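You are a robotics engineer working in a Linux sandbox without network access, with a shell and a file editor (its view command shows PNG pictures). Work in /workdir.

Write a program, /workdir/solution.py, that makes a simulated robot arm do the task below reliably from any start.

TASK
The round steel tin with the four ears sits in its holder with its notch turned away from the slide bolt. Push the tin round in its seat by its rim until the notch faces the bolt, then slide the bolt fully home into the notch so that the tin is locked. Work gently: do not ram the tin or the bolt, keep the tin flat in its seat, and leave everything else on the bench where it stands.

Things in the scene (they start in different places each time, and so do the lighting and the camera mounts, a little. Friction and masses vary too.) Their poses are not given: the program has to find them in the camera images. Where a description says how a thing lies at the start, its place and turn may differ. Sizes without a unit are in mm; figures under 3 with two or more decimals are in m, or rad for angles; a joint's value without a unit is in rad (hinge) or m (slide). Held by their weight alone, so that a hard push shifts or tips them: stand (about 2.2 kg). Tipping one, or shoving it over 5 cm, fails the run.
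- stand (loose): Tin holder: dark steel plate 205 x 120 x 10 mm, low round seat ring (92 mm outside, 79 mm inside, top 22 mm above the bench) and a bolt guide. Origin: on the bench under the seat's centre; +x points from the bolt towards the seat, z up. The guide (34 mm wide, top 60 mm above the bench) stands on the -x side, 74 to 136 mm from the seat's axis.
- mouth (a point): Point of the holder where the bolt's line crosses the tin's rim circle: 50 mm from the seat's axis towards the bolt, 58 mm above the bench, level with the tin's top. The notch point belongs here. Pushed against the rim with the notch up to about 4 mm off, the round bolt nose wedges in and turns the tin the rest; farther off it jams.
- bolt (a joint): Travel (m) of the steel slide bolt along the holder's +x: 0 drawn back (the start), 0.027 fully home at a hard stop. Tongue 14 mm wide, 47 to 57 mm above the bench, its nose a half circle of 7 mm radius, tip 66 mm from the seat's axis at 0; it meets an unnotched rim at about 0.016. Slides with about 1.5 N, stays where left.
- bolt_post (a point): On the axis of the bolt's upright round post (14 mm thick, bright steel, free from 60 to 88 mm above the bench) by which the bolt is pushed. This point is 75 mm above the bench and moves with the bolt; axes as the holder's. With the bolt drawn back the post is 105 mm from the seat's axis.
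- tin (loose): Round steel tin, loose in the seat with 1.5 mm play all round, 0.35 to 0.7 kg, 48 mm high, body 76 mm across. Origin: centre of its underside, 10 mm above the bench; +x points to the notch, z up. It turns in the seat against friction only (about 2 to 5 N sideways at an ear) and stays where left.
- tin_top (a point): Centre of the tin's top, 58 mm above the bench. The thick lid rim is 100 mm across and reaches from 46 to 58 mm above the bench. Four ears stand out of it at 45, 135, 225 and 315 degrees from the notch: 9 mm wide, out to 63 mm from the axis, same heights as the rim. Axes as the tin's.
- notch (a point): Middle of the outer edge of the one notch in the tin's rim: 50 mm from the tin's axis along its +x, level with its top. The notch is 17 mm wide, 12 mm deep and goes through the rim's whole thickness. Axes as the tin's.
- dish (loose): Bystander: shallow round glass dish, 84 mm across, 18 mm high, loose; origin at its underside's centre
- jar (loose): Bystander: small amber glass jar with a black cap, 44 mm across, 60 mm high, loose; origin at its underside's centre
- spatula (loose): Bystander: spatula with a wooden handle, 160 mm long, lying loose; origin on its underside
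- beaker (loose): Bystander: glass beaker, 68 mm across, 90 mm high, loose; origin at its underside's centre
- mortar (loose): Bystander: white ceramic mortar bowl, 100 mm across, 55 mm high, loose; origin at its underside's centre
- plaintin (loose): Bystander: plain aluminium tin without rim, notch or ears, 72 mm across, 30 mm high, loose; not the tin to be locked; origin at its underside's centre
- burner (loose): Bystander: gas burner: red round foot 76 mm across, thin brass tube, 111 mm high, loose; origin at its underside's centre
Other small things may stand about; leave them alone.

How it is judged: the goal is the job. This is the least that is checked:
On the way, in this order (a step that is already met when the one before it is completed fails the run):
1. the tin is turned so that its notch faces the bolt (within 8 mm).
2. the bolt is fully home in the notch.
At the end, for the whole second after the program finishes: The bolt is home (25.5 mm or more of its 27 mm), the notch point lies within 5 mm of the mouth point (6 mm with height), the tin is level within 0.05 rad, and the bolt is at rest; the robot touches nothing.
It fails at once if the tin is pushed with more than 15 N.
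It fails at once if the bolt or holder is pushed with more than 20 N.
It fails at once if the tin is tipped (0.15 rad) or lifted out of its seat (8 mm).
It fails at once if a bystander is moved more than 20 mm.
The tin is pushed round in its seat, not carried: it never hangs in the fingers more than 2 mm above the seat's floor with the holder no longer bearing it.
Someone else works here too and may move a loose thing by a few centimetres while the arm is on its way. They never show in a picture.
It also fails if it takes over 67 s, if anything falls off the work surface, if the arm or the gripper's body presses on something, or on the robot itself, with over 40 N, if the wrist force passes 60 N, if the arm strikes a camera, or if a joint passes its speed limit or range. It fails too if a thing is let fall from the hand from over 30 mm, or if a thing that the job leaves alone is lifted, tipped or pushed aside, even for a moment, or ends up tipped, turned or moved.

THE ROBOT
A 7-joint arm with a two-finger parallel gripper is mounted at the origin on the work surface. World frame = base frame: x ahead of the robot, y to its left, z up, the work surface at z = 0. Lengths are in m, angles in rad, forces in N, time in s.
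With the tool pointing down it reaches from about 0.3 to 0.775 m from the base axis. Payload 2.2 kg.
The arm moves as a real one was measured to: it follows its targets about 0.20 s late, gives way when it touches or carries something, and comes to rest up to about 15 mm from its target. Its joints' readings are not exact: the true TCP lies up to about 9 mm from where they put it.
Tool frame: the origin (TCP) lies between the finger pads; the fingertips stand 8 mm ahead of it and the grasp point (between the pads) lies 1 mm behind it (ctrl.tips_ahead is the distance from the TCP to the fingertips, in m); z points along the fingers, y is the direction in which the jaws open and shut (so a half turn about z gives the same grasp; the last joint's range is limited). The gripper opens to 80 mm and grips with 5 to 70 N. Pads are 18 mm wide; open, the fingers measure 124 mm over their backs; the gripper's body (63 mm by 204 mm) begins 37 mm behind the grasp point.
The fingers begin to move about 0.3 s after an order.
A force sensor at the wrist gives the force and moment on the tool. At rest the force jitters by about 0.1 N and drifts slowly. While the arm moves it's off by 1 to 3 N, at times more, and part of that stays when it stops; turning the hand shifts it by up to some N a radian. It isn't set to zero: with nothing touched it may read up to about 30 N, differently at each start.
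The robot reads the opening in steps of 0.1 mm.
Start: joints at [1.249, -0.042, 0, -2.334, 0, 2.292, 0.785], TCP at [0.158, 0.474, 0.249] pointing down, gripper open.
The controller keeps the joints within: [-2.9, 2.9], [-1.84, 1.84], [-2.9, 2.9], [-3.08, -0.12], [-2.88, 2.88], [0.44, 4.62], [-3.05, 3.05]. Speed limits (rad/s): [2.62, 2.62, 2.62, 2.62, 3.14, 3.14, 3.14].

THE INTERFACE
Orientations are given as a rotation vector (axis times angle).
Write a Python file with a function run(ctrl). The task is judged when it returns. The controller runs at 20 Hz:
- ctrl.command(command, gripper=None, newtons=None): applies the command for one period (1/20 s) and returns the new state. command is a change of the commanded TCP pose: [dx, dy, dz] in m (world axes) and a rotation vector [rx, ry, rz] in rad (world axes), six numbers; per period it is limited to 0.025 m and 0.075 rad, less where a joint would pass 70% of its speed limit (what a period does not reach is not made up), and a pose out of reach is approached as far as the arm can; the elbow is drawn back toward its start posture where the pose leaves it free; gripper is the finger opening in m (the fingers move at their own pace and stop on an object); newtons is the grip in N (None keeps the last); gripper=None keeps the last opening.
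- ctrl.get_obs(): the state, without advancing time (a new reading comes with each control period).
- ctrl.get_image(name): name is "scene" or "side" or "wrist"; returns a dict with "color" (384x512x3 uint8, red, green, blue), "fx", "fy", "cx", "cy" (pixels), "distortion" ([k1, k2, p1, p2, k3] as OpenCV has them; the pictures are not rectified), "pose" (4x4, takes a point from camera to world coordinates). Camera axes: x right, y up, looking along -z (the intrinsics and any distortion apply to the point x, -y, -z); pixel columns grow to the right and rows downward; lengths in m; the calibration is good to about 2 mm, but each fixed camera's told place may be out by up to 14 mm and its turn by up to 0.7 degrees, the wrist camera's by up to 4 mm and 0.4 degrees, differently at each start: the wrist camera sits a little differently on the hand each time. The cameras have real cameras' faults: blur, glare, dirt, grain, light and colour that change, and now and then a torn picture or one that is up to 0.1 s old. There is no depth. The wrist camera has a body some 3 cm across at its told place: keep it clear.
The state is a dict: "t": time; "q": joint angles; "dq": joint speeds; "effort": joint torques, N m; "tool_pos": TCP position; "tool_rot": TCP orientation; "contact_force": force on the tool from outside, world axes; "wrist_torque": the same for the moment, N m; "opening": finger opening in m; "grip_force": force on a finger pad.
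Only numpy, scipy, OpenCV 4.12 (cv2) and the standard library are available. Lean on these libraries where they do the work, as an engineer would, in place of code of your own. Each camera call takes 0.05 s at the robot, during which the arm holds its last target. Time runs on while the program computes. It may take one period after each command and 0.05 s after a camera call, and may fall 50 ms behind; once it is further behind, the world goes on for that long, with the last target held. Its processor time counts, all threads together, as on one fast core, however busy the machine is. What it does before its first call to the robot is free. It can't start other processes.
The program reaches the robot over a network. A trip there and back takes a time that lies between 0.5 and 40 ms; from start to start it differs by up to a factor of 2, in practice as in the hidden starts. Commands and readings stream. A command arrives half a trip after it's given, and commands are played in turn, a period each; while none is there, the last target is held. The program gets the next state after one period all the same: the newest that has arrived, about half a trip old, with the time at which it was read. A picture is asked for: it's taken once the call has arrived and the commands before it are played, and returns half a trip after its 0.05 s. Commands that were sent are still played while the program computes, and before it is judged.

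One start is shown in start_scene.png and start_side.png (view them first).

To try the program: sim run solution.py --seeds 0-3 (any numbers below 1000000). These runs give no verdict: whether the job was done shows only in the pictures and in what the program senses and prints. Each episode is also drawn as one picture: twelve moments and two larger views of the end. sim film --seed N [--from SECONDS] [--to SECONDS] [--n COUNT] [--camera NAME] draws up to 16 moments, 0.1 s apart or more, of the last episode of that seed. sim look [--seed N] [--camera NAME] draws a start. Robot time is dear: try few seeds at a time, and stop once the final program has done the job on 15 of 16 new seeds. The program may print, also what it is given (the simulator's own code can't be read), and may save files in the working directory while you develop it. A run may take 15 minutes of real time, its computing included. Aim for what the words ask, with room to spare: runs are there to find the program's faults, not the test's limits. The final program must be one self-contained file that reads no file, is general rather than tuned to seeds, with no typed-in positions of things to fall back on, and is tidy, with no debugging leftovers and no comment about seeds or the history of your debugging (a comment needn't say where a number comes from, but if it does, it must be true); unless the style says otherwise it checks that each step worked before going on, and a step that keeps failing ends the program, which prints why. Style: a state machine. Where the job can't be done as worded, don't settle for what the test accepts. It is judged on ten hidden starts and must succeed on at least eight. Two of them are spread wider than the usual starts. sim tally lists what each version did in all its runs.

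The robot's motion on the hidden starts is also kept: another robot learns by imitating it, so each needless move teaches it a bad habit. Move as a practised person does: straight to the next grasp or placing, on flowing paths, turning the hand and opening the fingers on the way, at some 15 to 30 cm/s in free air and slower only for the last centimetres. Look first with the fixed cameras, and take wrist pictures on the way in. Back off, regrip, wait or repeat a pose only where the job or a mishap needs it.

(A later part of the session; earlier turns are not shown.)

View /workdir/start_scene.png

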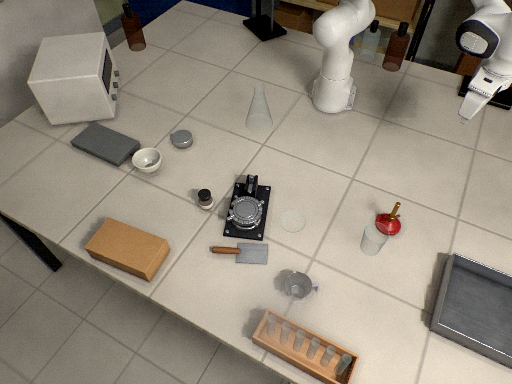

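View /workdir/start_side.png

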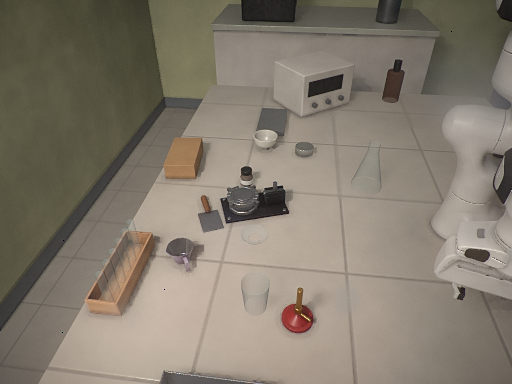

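```bash
cd /workdir; cat > dev/vis.py <<'E'
import cv2
import numpy as np
from scipy.spatial.transform import Rotation

# ---------------------------------------------------------------- geometry (m, rad), in the holder's frame
PLATE_X, PLATE_Y, PLATE_TOP = (-0.145, 0.060), 0.060, 0.010
SCREW_X, SCREW_Y, SCREW_R, SCREW_TOP = (-0.133, 0.048), 0.048, 0.006, 0.013
GUIDE_X, GUIDE_Y, GUIDE_TOP = (-0.136, -0.074), 0.017, 0.060
BOLT_R, NOSE_X, TONGUE_TOP, POST_X, POST_TOP, BOLT_TRAVEL = 0.007, -0.073, 0.057, -0.105, 0.088, 0.027
RIM_R, BODY_R, RIM_BOTTOM, TIN_TOP = 0.050, 0.038, 0.046, 0.058
EAR_R, EAR_HALF, NOTCH_HALF = 0.063, 0.0045, 0.0085
EARS = np.radians([45, 135, 225, 315])
PAD_HALF, PAD_Z = 0.0087, -0.001

# The estimate: the holder's place, heading and tilt, the tin's play in the seat, the turn of the
# notch away from the bolt, and the bolt's travel.
POS, YAW, TILT, PLAY, TURN, BOLT = slice(0, 3), 3, slice(4, 6), slice(6, 8), 8, 9
HOLDER, TIN, SLIDE = range(3)


def wrap(angle):
    return (angle + np.pi) % (2 * np.pi) - np.pi


def spin(points, angle):
    c, s = np.cos(angle), np.sin(angle)
    return np.asarray(points, float) @ np.array([[c, s, 0], [-s, c, 0], [0, 0, 1]])


def box(xs, half_y, zs):
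    return np.array([[x, y, z] for x in xs for y in (-half_y, half_y) for z in zs])


def circle(radius, z, angles=np.radians(np.arange(0, 360, 10)), x=0.0, y=0.0):
    return np.column_stack([x + radius * np.cos(angles), y + radius * np.sin(angles), np.full(len(angles), z)])


def to_world(x, points, part=HOLDER):
    """Places points of the holder, the tin or the bolt according to the estimate x."""
    points, part = np.asarray(points, float), np.asarray(part)[..., None]
    points = np.where(part == TIN, spin(points, np.pi + x[TURN]) + [*x[PLAY], 0], points)
    points = points + (part == SLIDE) * np.array([x[BOLT], 0, 0])
    return spin(points - [0, 0, TIN_TOP], x[YAW]) @ Rotation.from_rotvec([*x[TILT], 0]).as_matrix().T + x[POS] + [0, 0, TIN_TOP]


# ---------------------------------------------------------------- pictures
class View:
    """A grey picture with its camera model."""

    def __init__(self, shot):
        self.grey = cv2.transform(cv2.medianBlur(shot["color"], 3).astype(np.float32), np.full((1, 3), 1 / 3))
        self.grey = cv2.GaussianBlur(self.grey, None, 0.8)
        self.floor = 1.0 + 0.15 * np.percentile(self.grey[::8, ::8], 75)
        self.pose = np.array(shot["pose"], float)
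        self.focal = np.array([shot["fx"], shot["fy"]])
        self.centre = np.array([shot["cx"], shot["cy"]])
        self.distortion = np.asarray(shot["distortion"], float)
        self.hidden = np.pad(np.zeros(np.subtract(self.grey.shape, 8), np.uint8), 4, constant_values=1)

    @property
    def eye(self):
        return self.pose[:3, 3]

    def project(self, points):
        p = (points - self.eye) @ self.pose[:3, :3]
        depth = np.maximum(-p[..., 2], 0.01)
        x, y = p[..., 0] / depth, -p[..., 1] / depth
        k1, k2, p1, p2, k3 = self.distortion
        r2 = np.minimum(x * x + y * y, 1.5)  # the polynomial folds back far outside the picture
        radial = 1 + r2 * (k1 + r2 * (k2 + r2 * k3))
        u = x * radial + 2 * p1 * x * y + p2 * (r2 + 2 * x * x)
        v = y * radial + 2 * p2 * x * y + p1 * (r2 + 2 * y * y)
        return np.stack([u, v], -1) * self.focal + self.centre

    def read(self, pixels, image=None):
        return cv2.remap(self.grey if image is None else image, pixels.astype(np.float32), None,
                         cv2.INTER_LINEAR, borderMode=cv2.BORDER_REPLICATE)

    def plan(self, centre, half, step, z):
        """Pixels of a level grid of 2 * half + 1 points a side; rows run along world y."""
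        x, y = np.meshgrid(*[c + step * np.arange(-n, n + 1) for c, n in zip(centre, np.broadcast_to(half, 2))])
        return self.project(np.stack([x, y, np.full_like(x, z)], -1))

    def cover(self, mask, solids, margin=3):
        """The mask with the outlines of convex solids added."""
        mask = mask.copy()
        for points in solids:
            hull = cv2.convexHull(np.int32(np.round(self.project(points))))
            cv2.fillConvexPoly(mask, hull, 1)
            cv2.polylines(mask, [hull], True, 1, 2 * margin)
        return mask

    def clear(self, points, mask):
        return self.read(self.project(points)[None], mask)[0] == 0

    def normals(self, points, ahead):
        """Pixels of edge points and their outward normals; an edge runs with its inside on the left."""
        pixels = self.project(points)
        along = self.project(ahead) - pixels
        along /= np.linalg.norm(along, axis=-1, keepdims=True) + 1e-9
        return pixels, along[..., ::-1] * [-1, 1]

    def profiles(self, pixels, normals, reach):
        """Fall in brightness along each normal, absolute and relative, from -reach to reach pixels."""
        line = pixels[:, None] + np.arange(-reach - 1, reach + 2)[:, None] * normals[:, None]
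        side = 1.5 * normals[:, None, ::-1] * [-1, 1]
        grey = (self.read(line - side) + self.read(line) + self.read(line + side)) / 3
        fall = grey[:, :-2] - grey[:, 2:]
        return fall, fall / (grey[:, 1:-1] + self.floor)


# ---------------------------------------------------------------- edge models
# A row of an edge table: a point, a point just ahead on the edge, the polarity (1: brighter inside,
# -1: darker inside, 0: either) and the part it belongs to.
def edge_rows(points, ahead, polarity, part):
    return np.column_stack([points, ahead, np.full(len(points), polarity), np.full(len(points), part)])


def line_edge(a, b, count, polarity, part=HOLDER):
    points = np.linspace(a, b, count + 2)[1:-1]
    return edge_rows(points, points + 0.01 * np.subtract(b, a), polarity, part)


def arc_edge(radius, z, degrees, polarity, part, x=0.0, y=0.0):
    angles = np.radians(degrees)
    return edge_rows(circle(radius, z, angles, x, y), circle(radius, z, angles + 0.01, x, y), polarity, part)


def faces(edges, eye):
    """Whether the wall under each level edge is turned to the eye."""
    along, sight = edges[:, 3:5] - edges[:, :2], eye[:2] - edges[:, :2]
    return along[:, 1] * sight[:, 0] > along[:, 0] * sight[:, 1]


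def ear_edges():
    rows = []
    for angle in EARS:
        c = spin([[RIM_R, -EAR_HALF, TIN_TOP], [EAR_R, -EAR_HALF, TIN_TOP],
                  [EAR_R, EAR_HALF, TIN_TOP], [RIM_R, EAR_HALF, TIN_TOP]], angle)
        rows += [line_edge(c[i], c[i + 1], count, 0, TIN) for i, count in enumerate((4, 3, 4))]
    return np.vstack(rows)


EAR_EDGES = ear_edges()
RIM_EDGES = arc_edge(RIM_R, TIN_TOP, [a for a in range(15, 346, 3) if abs(a % 90 - 45) > 8], 0, TIN)
NOTCH_EDGES = np.vstack([line_edge([RIM_R, -NOTCH_HALF, TIN_TOP], [BODY_R, -NOTCH_HALF, TIN_TOP], 4, 0, TIN),
                         line_edge([BODY_R, NOTCH_HALF, TIN_TOP], [RIM_R, NOTCH_HALF, TIN_TOP], 4, 0, TIN)])
PLATE_CORNERS = box(PLATE_X, PLATE_Y, [PLATE_TOP])[[0, 2, 3, 1, 0]]
PLATE_EDGES = np.vstack([line_edge(PLATE_CORNERS[i], PLATE_CORNERS[i + 1], count, -1)
                         for i, count in enumerate((40, 24, 40, 24))])
SCREW_EDGES = np.vstack([arc_edge(SCREW_R, SCREW_TOP, range(0, 360, 36), 1, HOLDER, x, y)
                         for x in SCREW_X for y in (-SCREW_Y, SCREW_Y)])
TONGUE_EDGES = np.vstack([arc_edge(BOLT_R, TONGUE_TOP, range(-90, 91, 20), 1, SLIDE, NOSE_X),
                          line_edge([POST_X, -BOLT_R, TONGUE_TOP], [NOSE_X, -BOLT_R, TONGUE_TOP], 8, 1, SLIDE),
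                          line_edge([NOSE_X, BOLT_R, TONGUE_TOP], [POST_X, BOLT_R, TONGUE_TOP], 8, 1, SLIDE)])
POST_EDGES = arc_edge(BOLT_R, POST_TOP, range(0, 360, 24), 0, SLIDE, POST_X)
POST_SOLID = np.vstack([circle(BOLT_R, z, x=POST_X) for z in (TONGUE_TOP, POST_TOP)])
GUIDE_SOLID = box(GUIDE_X, GUIDE_Y, (PLATE_TOP, GUIDE_TOP))
TIN_SOLID = np.vstack([circle(RIM_R, TIN_TOP), circle(RIM_R, RIM_BOTTOM), circle(0.046, PLATE_TOP)])
EAR_SOLIDS = [spin(box((RIM_R, EAR_R), EAR_HALF, (RIM_BOTTOM, TIN_TOP)), angle) for angle in EARS]


def visible_edges(view, x):
    """The edges of holder, tin and bolt that the view should show, taken from the top down."""
    eye = spin(view.eye - x[POS], -x[YAW])
    plate = PLATE_EDGES.copy()
    plate[np.ix_(faces(plate, eye), [2, 5])] = 0  # where the plate's side shows, its outline lies on the bench
    layers = [(POST_EDGES, [to_world(x, POST_SOLID, SLIDE)]),
              (np.vstack([TONGUE_EDGES, RIM_EDGES, EAR_EDGES, NOTCH_EDGES]),
               [to_world(x, GUIDE_SOLID)] + [to_world(x, solid, TIN) for solid in [TIN_SOLID] + EAR_SOLIDS]),
              (np.vstack([plate, SCREW_EDGES]), [])]
    mask, seen = view.hidden, []
    for edges, solids in layers:
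        seen.append(edges[view.clear(to_world(x, edges[:, :3], edges[:, 7]), mask)])
        mask = view.cover(mask, solids)
    return np.vstack(seen)


def edge_strength(contrast, polarity):
    """Maps relative contrast to 0..1, so that dark and bright pictures count alike."""
    contrast = np.where(polarity == 0, np.abs(contrast), np.maximum(polarity * contrast, 0))
    return contrast ** 2 / (contrast ** 2 + np.where(polarity == 0, 0.10, 0.20) ** 2)


def fit_edges(view, edges, place, start, prior, covariance, reach):
    """Robustly fits the parameters of place(x, points, parts) to the picture's edges within reach pixels.

    Returns the parameters, their covariance and how well each edge point was matched (0..1).
    """
    points, polarity, part = edges[:, :3], edges[:, 6:7], edges[:, 7]
    pixels, normals = view.normals(place(start, points, part), place(start, edges[:, 3:6], part))
    moved = view.project(np.array([place(start + d, points, part) for d in 1e-5 * np.eye(len(start))]))
    jacobian = np.einsum("knc,nc->nk", moved - pixels, normals) / 1e-5

    fall, contrast = view.profiles(pixels, normals, reach + 1)
    before, at, after = np.abs(fall[:, :-2]), np.abs(fall[:, 1:-1]), np.abs(fall[:, 2:])
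    peak = (at > before) & (at >= after)
    offsets = np.arange(-reach, reach + 1) + peak * 0.5 * (after - before) / np.maximum(2 * at - before - after, 1e-6)
    strength = peak * edge_strength(contrast[:, 1:-1], polarity)

    information, step = np.linalg.inv(covariance), np.zeros(len(start))
    for sigma in np.geomspace(reach / 2, 1.2, 10):
        likely = strength * np.exp(-0.5 * ((offsets - (jacobian @ step)[:, None]) / sigma) ** 2)
        total = likely.sum(axis=1)
        target = (likely * offsets).sum(axis=1) / (total + 1e-9)
        match = total / (total + 0.15)
        weighted = jacobian.T * match / (2 * sigma) ** 2
        normal = weighted @ jacobian + information
        step = np.linalg.solve(normal, weighted @ target + information @ (prior - start))
    fit_edges.res = target - jacobian @ step  #DEV
    return start + step, np.linalg.inv(normal), match


def pad_edges(opening):
    """Outline of the two dark finger pads as the wrist camera sees them, in the tool frame."""
    h, y = PAD_HALF, opening / 2
    right = np.array([[h, y + 0.008, h], [h, y, h], [-h, y, h], [-h, y, -h], [-h, y + 0.008, -h]]) + [0, 0, PAD_Z]
    return np.vstack([line_edge(a, b, 8, -1) for c in (right, right[::-1] * [1, -1, 1]) for a, b in zip(c, c[1:])])


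def finger_solids(opening):
    """Convex pieces that enclose the fingers, in the tool frame."""
    def piece(side, *levels):
        return np.array([[x, side * (opening / 2 + y), z] for z, half, ys in levels for x in (-half, half) for y in ys])
    tip, neck, root = (0.008, 0.009, (0, 0.015)), (-0.010, 0.010, (0, 0.019)), (-0.040, 0.012, (0.006, 0.028))
    return [piece(side, *levels) for side in (-1, 1) for levels in ((tip, neck), (neck, root))]


# ---------------------------------------------------------------- searches
def find_rim(view, x, reach):
    """Centre of the best set of the lid's concentric circles within reach of the estimate."""
    step = 0.00125
    half, n = round(RIM_R / step) + 4, round(reach / step)
    pixels = view.plan(x[:2], half + n, step, x[2] + TIN_TOP)
    plan = np.log(view.read(pixels) + view.floor)
    slope = (cv2.Sobel(plan, -1, 1, 0) + 1j * cv2.Sobel(plan, -1, 0, 1)) / 4
    field = slope ** 2 / (np.abs(slope) ** 2 + 0.1 ** 2) * (view.read(pixels, view.hidden) == 0)
    grid = step * np.arange(-half, half + 1)
    spoke = grid + 1j * grid[:, None]
    rings = sum(np.exp(-0.5 * ((np.abs(spoke) - r) / 0.0015) ** 2) for r in (RIM_R, BODY_R))
    kernel = rings * np.exp(2j * np.angle(spoke))
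    score = sum(cv2.matchTemplate(np.float32(f(field)), np.float32(f(kernel)), cv2.TM_CCORR) for f in (np.real, np.imag))
    return x[:2] + step * (np.array(cv2.minMaxLoc(score)[3]) - n)


def sweep(view, x, edges, index, values, reach):
    """Summed edge strength with one entry of the estimate set to each of the values."""
    both = np.stack([edges[:, :3], edges[:, 3:6]])
    placed = np.concatenate([to_world(np.r_[x[:index], v, x[index + 1:]], both, edges[:, 7]) for v in values], axis=1)
    _, contrast = view.profiles(*view.normals(*placed), reach)
    strength = edge_strength(contrast, np.tile(edges[:, 6:7], (len(values), 1))).max(axis=1)
    return (strength * view.clear(placed[0], view.hidden)).reshape(len(values), -1).sum(axis=1)
E
cat > dev/t5.py <<'E'
import sys;sys.path.insert(0,'dev')
from vis import *
import pickle,glob,time
cv2.setNumThreads(1)
np.set_printoptions(precision=1,suppress=True,linewidth=200)
U=np.array([1e3]*3+[57.3]*3+[1e3]*2+[57.3,1e3])
def draw(v,s,P,m,k=2):
    im=s['color'][...,::-1].astype(float);im=np.uint8(np.sqrt(im/np.percentile(im,99.5)).clip(0,1)*255);im=cv2.resize(im,None,fx=k,fy=k,interpolation=cv2.INTER_CUBIC)
    for p,w in zip(v.project(P),m): cv2.circle(im,np.int32((p+.5)*k),1,(0,255,0) if w>.5 else (0,0,255),-1)
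    return im
ims=[]
for k,(f,g) in enumerate(zip(sorted(glob.glob('data/s_*')),sorted(glob.glob('data/p_*')))):
    d=pickle.load(open(f,'rb'));p=pickle.load(open(g,'rb'))
    o=d['obs'];T=np.eye(4);T[:3,:3]=Rotation.from_rotvec(o['tool_rot']).as_matrix();T[:3,3]=o['tool_pos']
    M=np.linalg.inv(T)@d['wrist'][0]['pose']
    def cal(s,op):
        v=View(dict(s,pose=M));sh=np.zeros(3)
        for r in(20,5): sh,C,m=fit_edges(v,pad_edges(op),lambda x,p,_:p-x,sh,np.zeros(3),np.eye(3)*.004**2,r)
        return sh,m.mean()
    if k==0:
        for i in range(24):
            sh,m=cal(dict(d['wrist'][0],color=cv2.imread(f'data/wl/{i}.png')),o['opening']);print(i,sh*1e3,'%.1f %.2f'%(np.linalg.norm(sh)*1e3,m))
    sh,m=cal(d['wrist'][0],o['opening']);print('mount',sh*1e3,m,cal(p['shots'][3],.02403)[0]*1e3)
    x=np.zeros(10);x[:2],x[3]=p['coarse'];x[8]=np.radians([-118,155,57][k])
    C0=np.diag((np.array([10,10,10,5,.4,.4,1,1,5,.3])/U)**2)
    for i,s in enumerate(p['shots']):
        if i<5: continue
        t=time.time()
        v=View(s);T=v.pose@np.linalg.inv(M);v.pose[:3,3]+=T[:3,:3]@sh
        v.hidden=v.cover(v.hidden,[q@T[:3,:3].T+T[:3,3] for q in finger_solids(s['obs']['opening'])])
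        x[:2]=find_rim(v,x,.06);x[4:8]=0;x[9]=0;pr=x.copy()
        t1=time.time()
        for r in(12,5):
            E=visible_edges(v,x);x,C,m=fit_edges(v,E,to_world,x,pr,C0,r)
        print(i,pr[:2]*1e3,x*U,np.sqrt(np.diag(C))*U,len(m),'%.2f'%m.mean(),'ms %.0f %.0f'%((t1-t)*1e3,(time.time()-t1)*1e3))
        if i in(11,25): ims.append(draw(v,s,to_world(x,E[:,:3],E[:,7]),m))
cv2.imwrite('dev/m.png',np.vstack([np.hstack(ims[i*2:i*2+2]) for i in (0,2)]))
E
python dev/t5.py
```

View /workdir/dev/m.png

```text
0 [ 3.5 -1.5  0.6] 3.9 0.72
1 [ 3.4  2.7 -0.5] 4.4 0.83
2 [ 4.3 -0.5 -1.2] 4.5 0.75
3 [ 1.1 -0.3  0.7] 1.4 0.79
4 [ 0.8 -0.2 -4. ] 4.0 0.77
5 [-0.8 -1.  -3.1] 3.3 0.83
6 [ 1.3 -1.4  2.1] 2.8 0.74
7 [1.5 1.1 0. ] 1.9 0.79
8 [2.2 1.6 0. ] 2.8 0.68
9 [ 1.7 -1.6  0.1] 2.3 0.77
10 [ 3.8  2.5 -2.6] 5.2 0.76
11 [ 4.7 -1.  -2. ] 5.2 0.78
12 [0.  0.3 1.6] 1.6 0.83
13 [ 1.7 -1.9  0.8] 2.7 0.73
14 [ 3.2 -1.  -0.1] 3.3 0.72
15 [0.6 3.6 1.5] 3.9 0.75
16 [3.5 0.7 1.3] 3.8 0.75
17 [-0.8  0.8  1.4] 1.8 0.79
18 [ 3.8 -0.6  1.8] 4.3 0.78
19 [ 3.   2.1 -1. ] 3.8 0.82
20 [ 1.6 -0.2  0.1] 1.6 0.83
21 [ 0.7 -0.  -0.4] 0.8 0.84
22 [ 3.4 -0.5 -2.3] 4.1 0.83
23 [ 2.  -0.3  2.4] 3.2 0.73
mount [ 3.5 -1.5  0.6] 0.7235878000090263 [ 5.4 -1.6 -1.5]
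5 [571.5 -38. ] [ 571.2  -36.4    5.   -34.1    0.    -0.3    0.7    0.7 -116.8   -0.1] [0.6 0.6 1.  0.4 0.3 0.4 0.6 0.7 0.6 0.3] 201 0.66 ms 11 6
6 [572.4 -36.4] [ 571.3  -37.3    5.7  -33.9    0.    -0.1    0.5    0.5 -117.    -0.1] [0.5 0.5 0.6 0.3 0.3 0.3 0.6 0.4 0.4 0.3] 314 0.60 ms 7 7
7 [571.3 -37.3] [ 571.2  -37.4    3.8  -33.6   -0.1   -0.1   -0.1    0.3 -116.7    0. ] [0.6 0.5 0.6 0.3 0.3 0.3 0.6 0.4 0.4 0.3] 274 0.68 ms 5 6
8 [571.2 -37.4] [ 571.4  -37.5    3.8  -33.6   -0.1   -0.1   -0.2    0.2 -116.7   -0. ] [0.6 0.5 0.6 0.3 0.3 0.3 0.6 0.4 0.4 0.3] 275 0.69 ms 7 7
9 [571.4 -36.2] [ 571.1  -37.1    3.9  -34.    -0.    -0.1   -0.1    0.2 -116.4    0. ] [0.6 0.5 0.6 0.3 0.3 0.3 0.7 0.4 0.4 0.3] 296 0.59 ms 7 9
10 [571.1 -35.8] [ 570.6  -36.5    3.6  -33.8   -0.2   -0.2   -0.2    0.4 -116.6   -0. ] [0.6 0.5 0.5 0.3 0.3 0.3 0.6 0.4 0.4 0.3] 293 0.63 ms 7 7
11 [570.6 -35.3] [ 569.4  -36.1    3.4  -33.9   -0.2   -0.3   -0.1    0.7 -116.4    0. ] [0.5 0.4 0.5 0.2 0.3 0.3 0.5 0.4 0.3 0.3] 306 0.62 ms 8 8
12 [569.4 -34.8] [ 568.1  -35.9    3.2  -33.8   -0.2   -0.4    0.2    1.1 -116.5   -0. ] [0.5 0.4 0.4 0.2 0.3 0.3 0.5 0.4 0.3 0.3] 279 0.64 ms 9 7
13 [568.1 -35.9] [ 567.7  -35.9    3.6  -33.9   -0.    -0.3    0.2    1.2 -116.6   -0. ] [0.4 0.4 0.4 0.3 0.3 0.3 0.5 0.4 0.3 0.3] 228 0.68 ms 5 6
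14 [569.  -35.9] [ 567.7  -35.8    3.5  -34.    -0.    -0.1    0.2    0.9 -116.6   -0. ] [0.5 0.4 0.4 0.3 0.3 0.3 0.5 0.4 0.4 0.3] 214 0.69 ms 7 7
15 [567.7 -35.8] [ 567.8  -35.7    3.4  -34.    -0.    -0.1    0.2    0.9 -116.5    0. ] [0.5 0.4 0.4 0.3 0.3 0.3 0.5 0.4 0.4 0.3] 212 0.69 ms 6 6
16 [567.8 -34.4] [ 567.6  -35.3    3.4  -34.1   -0.    -0.2    0.1    0.9 -116.5   -0. ] [0.5 0.4 0.3 0.3 0.3 0.3 0.5 0.4 0.4 0.3] 191 0.70 ms 7 7
17 [567.6 -34.1] [ 567.5  -35.     3.4  -34.     0.    -0.2    0.1    0.9 -116.4   -0. ] [0.5 0.4 0.3 0.3 0.3 0.3 0.5 0.4 0.3 0.3] 166 0.72 ms 6 7
18 [568.8 -35. ] [ 567.5  -35.     3.3  -34.     0.1   -0.2    0.1    0.8 -116.5   -0. ] [0.5 0.4 0.3 0.3 0.3 0.3 0.5 0.4 0.4 0.3] 160 0.73 ms 7 5
19 [568.8 -35. ] [ 567.9  -34.9    3.2  -34.2    0.1   -0.1   -0.     0.7 -116.4    0. ] [0.5 0.4 0.3 0.3 0.3 0.3 0.5 0.4 0.3 0.3] 152 0.73 ms 5 5
20 [567.9 -34.9] [ 567.9  -34.9    3.4  -34.1    0.1   -0.3    0.     1.  -116.3   -0. ] [0.5 0.4 0.2 0.3 0.3 0.3 0.5 0.4 0.3 0.3] 150 0.75 ms 7 6
21 [569.1 -34.9] [ 568.4  -34.5    3.8  -33.7    0.1   -0.4   -0.     0.4 -116.9   -0. ] [0.5 0.6 0.2 0.4 0.3 0.3 0.5 0.6 0.4 0.3] 157 0.72 ms 6 6
22 [569.7 -34.5] [ 568.7  -34.6    4.1  -33.7    0.2   -0.5   -0.1    0.3 -117.1    0. ] [0.5 0.6 0.3 0.4 0.3 0.3 0.5 0.6 0.4 0.3] 155 0.69 ms 5 6
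23 [570.  -34.6] [ 568.8  -34.5    4.2  -33.5   -0.1   -0.7    0.1    0.5 -117.    -0. ] [0.5 0.6 0.2 0.4 0.3 0.3 0.5 0.6 0.4 0.3] 166 0.67 ms 7 5
24 [570.1 -34.5] [ 568.9  -34.6    4.3  -33.5   -0.1   -0.7    0.     0.5 -117.    -0. ] [0.5 0.5 0.2 0.3 0.2 0.3 0.5 0.5 0.4 0.3] 178 0.65 ms 5 5
25 [570.2 -34.6] [ 569.1  -34.4    4.4  -33.3   -0.2   -0.6   -0.     0.3 -117.2    0. ] [0.5 0.5 0.2 0.3 0.2 0.3 0.5 0.5 0.4 0.3] 182 0.63 ms 6 7
26 [570.4 -34.4] [ 569.1  -34.5    4.6  -33.4   -0.2   -0.8    0.     0.5 -117.1    0. ] [0.5 0.5 0.2 0.3 0.2 0.3 0.5 0.5 0.4 0.3] 195 0.62 ms 8 8
27 [570.4 -34.5] [ 569.4  -34.8    4.6  -33.4   -0.2   -0.8   -0.     0.5 -117.3    0. ] [0.5 0.5 0.3 0.3 0.2 0.3 0.5 0.4 0.4 0.3] 220 0.62 ms 6 7
28 [569.4 -34.8] [ 569.5  -34.9    4.5  -33.5   -0.2   -0.5    0.2    0.4 -117.2   -0. ] [0.5 0.5 0.3 0.3 0.2 0.3 0.5 0.5 0.4 0.3] 229 0.62 ms 7 7
mount [ 3.4  2.7 -0.5] 0.8283461409171948 [ 5.   3.  -2.3]
5 [666.5  16. ] [666.3  21.7   8.7  29.3   0.   -0.3  -0.7  -0.9 155.3  -0. ] [0.5 0.5 0.7 0.3 0.3 0.3 0.6 0.5 0.4 0.3] 290 0.69 ms 7 8
6 [666.3  19.2] [669.8  21.6   8.1  29.9   0.3  -0.5  -3.8  -0.1 155.1  -0. ] [0.5 0.4 0.7 0.2 0.3 0.3 0.5 0.4 0.4 0.3] 287 0.72 ms 6 8
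7 [666.1  19.1] [667.4  19.5   6.2  30.2  -0.   -0.5  -1.3   0.3 155.1  -0.1] [0.6 0.5 0.6 0.3 0.3 0.3 0.6 0.4 0.4 0.3] 274 0.70 ms 9 7
8 [666.1  19.5] [668.1  20.1   6.5  30.   -0.   -0.6  -2.1   0.3 155.4  -0.2] [0.5 0.4 0.6 0.3 0.3 0.3 0.5 0.4 0.4 0.3] 269 0.70 ms 6 8
9 [665.6  20.1] [668.9  21.6   6.5  29.9   0.1  -0.7  -3.4  -0.  155.4  -0.1] [0.5 0.4 0.6 0.2 0.3 0.3 0.5 0.4 0.4 0.3] 277 0.71 ms 6 7
10 [665.1  20.3] [668.6  22.5   6.4  30.    0.2  -0.6  -4.    0.  155.4   0. ] [0.4 0.4 0.6 0.2 0.3 0.3 0.5 0.4 0.4 0.3] 264 0.73 ms 6 7
11 [663.6  21.2] [666.7  22.7   6.   30.3   0.2  -0.8  -3.4  -0.3 155.2  -0.1] [0.4 0.4 0.5 0.2 0.3 0.3 0.5 0.4 0.3 0.3] 311 0.66 ms 6 7
12 [663.   20.2] [663.1  20.7   4.9  30.5  -0.   -0.2   0.1  -0.7 155.3  -0. ] [0.5 0.4 0.4 0.2 0.3 0.3 0.6 0.4 0.3 0.3] 265 0.60 ms 7 7
13 [663.1  19.5] [662.7  19.4   3.4  30.6  -0.1  -0.1   0.5   0.2 155.2  -0.1] [0.6 0.5 0.4 0.3 0.3 0.4 0.6 0.4 0.4 0.3] 216 0.64 ms 6 7
14 [662.7  19.4] [662.7  19.2   3.1  30.4  -0.1  -0.2   0.4   0.3 155.4  -0.1] [0.6 0.5 0.4 0.3 0.4 0.4 0.6 0.4 0.4 0.3] 191 0.64 ms 5 5
15 [662.7  19.2] [662.5  19.3   3.1  30.3  -0.1  -0.1   0.5   0.3 155.5  -0. ] [0.6 0.5 0.4 0.3 0.4 0.4 0.6 0.5 0.4 0.3] 186 0.64 ms 5 5
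16 [662.5  20.6] [662.7  19.8   3.2  30.3  -0.1  -0.2   0.2   0.1 155.7  -0. ] [0.7 0.6 0.3 0.3 0.4 0.4 0.7 0.4 0.4 0.3] 174 0.62 ms 5 5
17 [662.7  19.8] [662.   20.    4.1  30.   -0.2  -0.2   0.1   0.4 155.6  -0. ] [0.6 0.5 0.3 0.3 0.3 0.4 0.6 0.4 0.4 0.3] 153 0.66 ms 4 5
18 [662.  20.] [662.   19.9   3.8  30.1  -0.2  -0.2   0.3   0.3 155.7  -0. ] [0.6 0.6 0.3 0.3 0.3 0.4 0.6 0.5 0.4 0.3] 150 0.65 ms 5 5
19 [662.   19.9] [662.   19.9   3.7  30.   -0.3  -0.2   0.3   0.4 155.6  -0. ] [0.5 0.5 0.3 0.3 0.3 0.4 0.5 0.4 0.4 0.3] 151 0.65 ms 5 4
20 [662.   19.9] [662.1  20.2   3.5  29.9  -0.4  -0.2   0.3   0.3 155.5  -0. ] [0.5 0.5 0.2 0.3 0.3 0.3 0.5 0.4 0.3 0.3] 151 0.65 ms 4 4
21 [662.1  20.2] [662.4  20.9   3.8  30.2  -0.3  -0.2  -0.1   0.1 155.4   0. ] [0.5 0.5 0.2 0.4 0.3 0.3 0.5 0.5 0.4 0.3] 142 0.70 ms 5 5
22 [662.4  20.9] [662.8  21.2   3.8  30.6  -0.3  -0.3  -0.2  -0.  155.1  -0. ] [0.6 0.5 0.2 0.3 0.3 0.3 0.5 0.5 0.4 0.3] 161 0.65 ms 4 5
23 [662.8  21.2] [663.3  21.3   4.1  30.8  -0.2  -0.4  -0.3  -0.1 154.9  -0. ] [0.6 0.4 0.2 0.3 0.2 0.3 0.5 0.4 0.4 0.3] 174 0.64 ms 4 5
24 [663.3  21.3] [663.6  21.2   4.3  30.8  -0.1  -0.4  -0.3   0.1 154.7  -0. ] [0.5 0.4 0.2 0.3 0.2 0.3 0.5 0.4 0.3 0.3] 177 0.65 ms 5 5
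25 [663.6  21.2] [663.7  21.5   4.4  30.9  -0.2  -0.7  -0.5  -0.  154.5  -0.1] [0.6 0.4 0.2 0.3 0.2 0.3 0.5 0.4 0.3 0.3] 179 0.67 ms 4 5
26 [663.7  21.5] [663.7  21.3   4.4  30.9  -0.1  -0.7  -0.4   0.1 154.5  -0.1] [0.5 0.4 0.2 0.3 0.2 0.3 0.5 0.4 0.3 0.3] 190 0.66 ms 7 5
27 [663.7  21.3] [663.6  21.1   4.6  30.8   0.   -0.9  -0.3   0.  154.8  -0.1] [0.5 0.4 0.3 0.2 0.2 0.3 0.5 0.4 0.3 0.3] 230 0.67 ms 5 6
28 [663.6  21.1] [663.6  21.    4.5  30.7  -0.1  -1.   -0.2  -0.  154.8  -0.1] [0.5 0.4 0.3 0.2 0.2 0.2 0.5 0.4 0.3 0.3] 256 0.68 ms 5 5
mount [ 4.4 -0.5 -1.2] 0.7388691626340654 [ 6.5 -0.4 -3.4]
5 [614.2  24.5] [614.7  25.5   6.6 -29.5  -0.2  -0.2   0.6   0.6  57.9  -0.1] [0.6 0.6 0.9 0.4 0.3 0.4 0.6 0.6 0.5 0.3] 218 0.64 ms 8 13
6 [616.   25.5] [615.   24.8   5.4 -29.   -0.3  -0.1  -0.    0.6  57.6   0. ] [0.6 0.5 0.7 0.3 0.3 0.4 0.6 0.4 0.4 0.3] 305 0.63 ms 6 10
7 [615.   24.8] [614.8  24.5   3.6 -29.   -0.2  -0.   -0.6   0.6  58.1   0. ] [0.6 0.5 0.7 0.3 0.3 0.4 0.6 0.4 0.4 0.3] 279 0.67 ms 6 7
8 [614.8  25.7] [614.9  24.4   3.8 -29.1  -0.2  -0.   -0.6   0.6  58.1   0. ] [0.6 0.5 0.7 0.3 0.3 0.4 0.6 0.4 0.4 0.3] 279 0.67 ms 6 9
9 [614.9  25.7] [614.8  24.8   3.4 -29.4  -0.4   0.1  -0.4   0.8  58.3   0. ] [0.7 0.5 0.7 0.3 0.3 0.4 0.7 0.4 0.4 0.3] 281 0.63 ms 7 7
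10 [614.8  26.1] [614.9  26.1   3.6 -28.9  -0.3  -0.2  -0.3   0.6  57.8   0. ] [0.7 0.5 0.6 0.3 0.3 0.4 0.7 0.4 0.4 0.3] 275 0.61 ms 7 9
11 [614.9  27.3] [614.7  27.1   3.3 -29.1  -0.3  -0.4  -0.4   0.4  57.9   0. ] [0.6 0.4 0.5 0.3 0.3 0.3 0.6 0.4 0.4 0.3] 306 0.59 ms 6 7
12 [613.5  28.4] [613.8  27.5   3.5 -29.2   0.   -0.5  -0.2   0.7  58.    0. ] [0.5 0.4 0.4 0.2 0.3 0.3 0.5 0.4 0.3 0.3] 284 0.60 ms 6 10
13 [613.8  28.8] [613.   27.7   3.7 -29.1   0.1  -0.6  -0.1   0.8  58.   -0. ] [0.5 0.4 0.4 0.3 0.3 0.3 0.5 0.3 0.3 0.3] 243 0.68 ms 8 8
14 [613.   28.9] [613.1  27.9   3.8 -29.2   0.1  -0.5  -0.1   0.7  58.1  -0. ] [0.5 0.4 0.4 0.3 0.3 0.3 0.5 0.4 0.3 0.3] 234 0.69 ms 6 9
15 [613.1  29.2] [613.1  28.    3.8 -29.3   0.1  -0.5  -0.1   0.8  58.2   0. ] [0.5 0.4 0.4 0.3 0.3 0.3 0.5 0.4 0.3 0.3] 226 0.69 ms 5 7
16 [613.1  29.2] [612.8  28.3   3.9 -29.3   0.1  -0.6  -0.2   0.7  58.2   0. ] [0.5 0.4 0.3 0.3 0.3 0.3 0.5 0.3 0.3 0.3] 198 0.72 ms 5 8
17 [612.8  29.6] [612.5  28.6   4.  -29.3   0.2  -0.6  -0.1   0.7  58.2   0. ] [0.5 0.4 0.3 0.3 0.3 0.3 0.5 0.3 0.3 0.3] 162 0.74 ms 5 5
18 [612.5  28.6] [612.5  28.5   4.  -29.3   0.2  -0.6  -0.2   0.7  58.2   0. ] [0.5 0.4 0.2 0.3 0.3 0.3 0.5 0.3 0.3 0.3] 162 0.75 ms 4 5
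19 [612.5  28.5] [612.9  28.5   3.9 -29.4   0.2  -0.4  -0.3   0.6  58.2   0. ] [0.5 0.4 0.2 0.3 0.3 0.3 0.5 0.3 0.3 0.3] 163 0.73 ms 6 5
20 [612.9  29.7] [613.   28.4   4.1 -29.5   0.3  -0.4  -0.4   0.7  58.1   0. ] [0.5 0.4 0.2 0.2 0.3 0.3 0.5 0.3 0.3 0.3] 166 0.71 ms 5 5
21 [613.   29.6] [613.2  28.2   4.4 -29.5   0.2  -0.5  -0.5   0.8  58.1   0. ] [0.5 0.4 0.2 0.2 0.3 0.3 0.5 0.3 0.3 0.3] 180 0.70 ms 5 6
22 [613.2  29.4] [613.2  28.4   4.6 -28.8  -0.2  -0.7  -0.3   0.6  57.7   0. ] [0.5 0.5 0.2 0.4 0.2 0.3 0.5 0.5 0.4 0.3] 196 0.65 ms 5 5
23 [613.2  28.4] [613.7  28.6   4.9 -28.4  -0.3  -0.5  -0.3   0.2  57.1   0. ] [0.6 0.6 0.2 0.4 0.2 0.3 0.5 0.5 0.4 0.3] 196 0.64 ms 5 5
24 [613.7  28.6] [614.   28.8   5.  -28.1  -0.4  -0.1  -0.2  -0.1  56.8   0. ] [0.5 0.5 0.2 0.3 0.2 0.3 0.5 0.5 0.4 0.3] 209 0.66 ms 5 6
25 [614.   28.8] [614.1  28.7   5.1 -28.   -0.5  -0.1  -0.2  -0.   56.8   0. ] [0.6 0.5 0.2 0.3 0.2 0.3 0.5 0.5 0.4 0.3] 205 0.66 ms 5 5
26 [614.1  28.7] [614.2  28.7   5.1 -28.   -0.4   0.   -0.1  -0.1  56.8   0. ] [0.6 0.5 0.2 0.3 0.2 0.3 0.5 0.5 0.4 0.3] 222 0.63 ms 6 6
27 [614.2  28.7] [614.4  28.1   5.  -28.4  -0.6  -0.2  -0.4   0.2  57.3   0.1] [0.5 0.4 0.3 0.2 0.2 0.3 0.5 0.4 0.3 0.3] 263 0.62 ms 5 8
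28 [614.4  28.1] [614.4  27.7   4.9 -28.6  -0.5  -0.4  -0.4   0.4  57.5   0. ] [0.5 0.4 0.3 0.2 0.2 0.3 0.5 0.4 0.3 0.3] 274 0.63 ms 7 8
```

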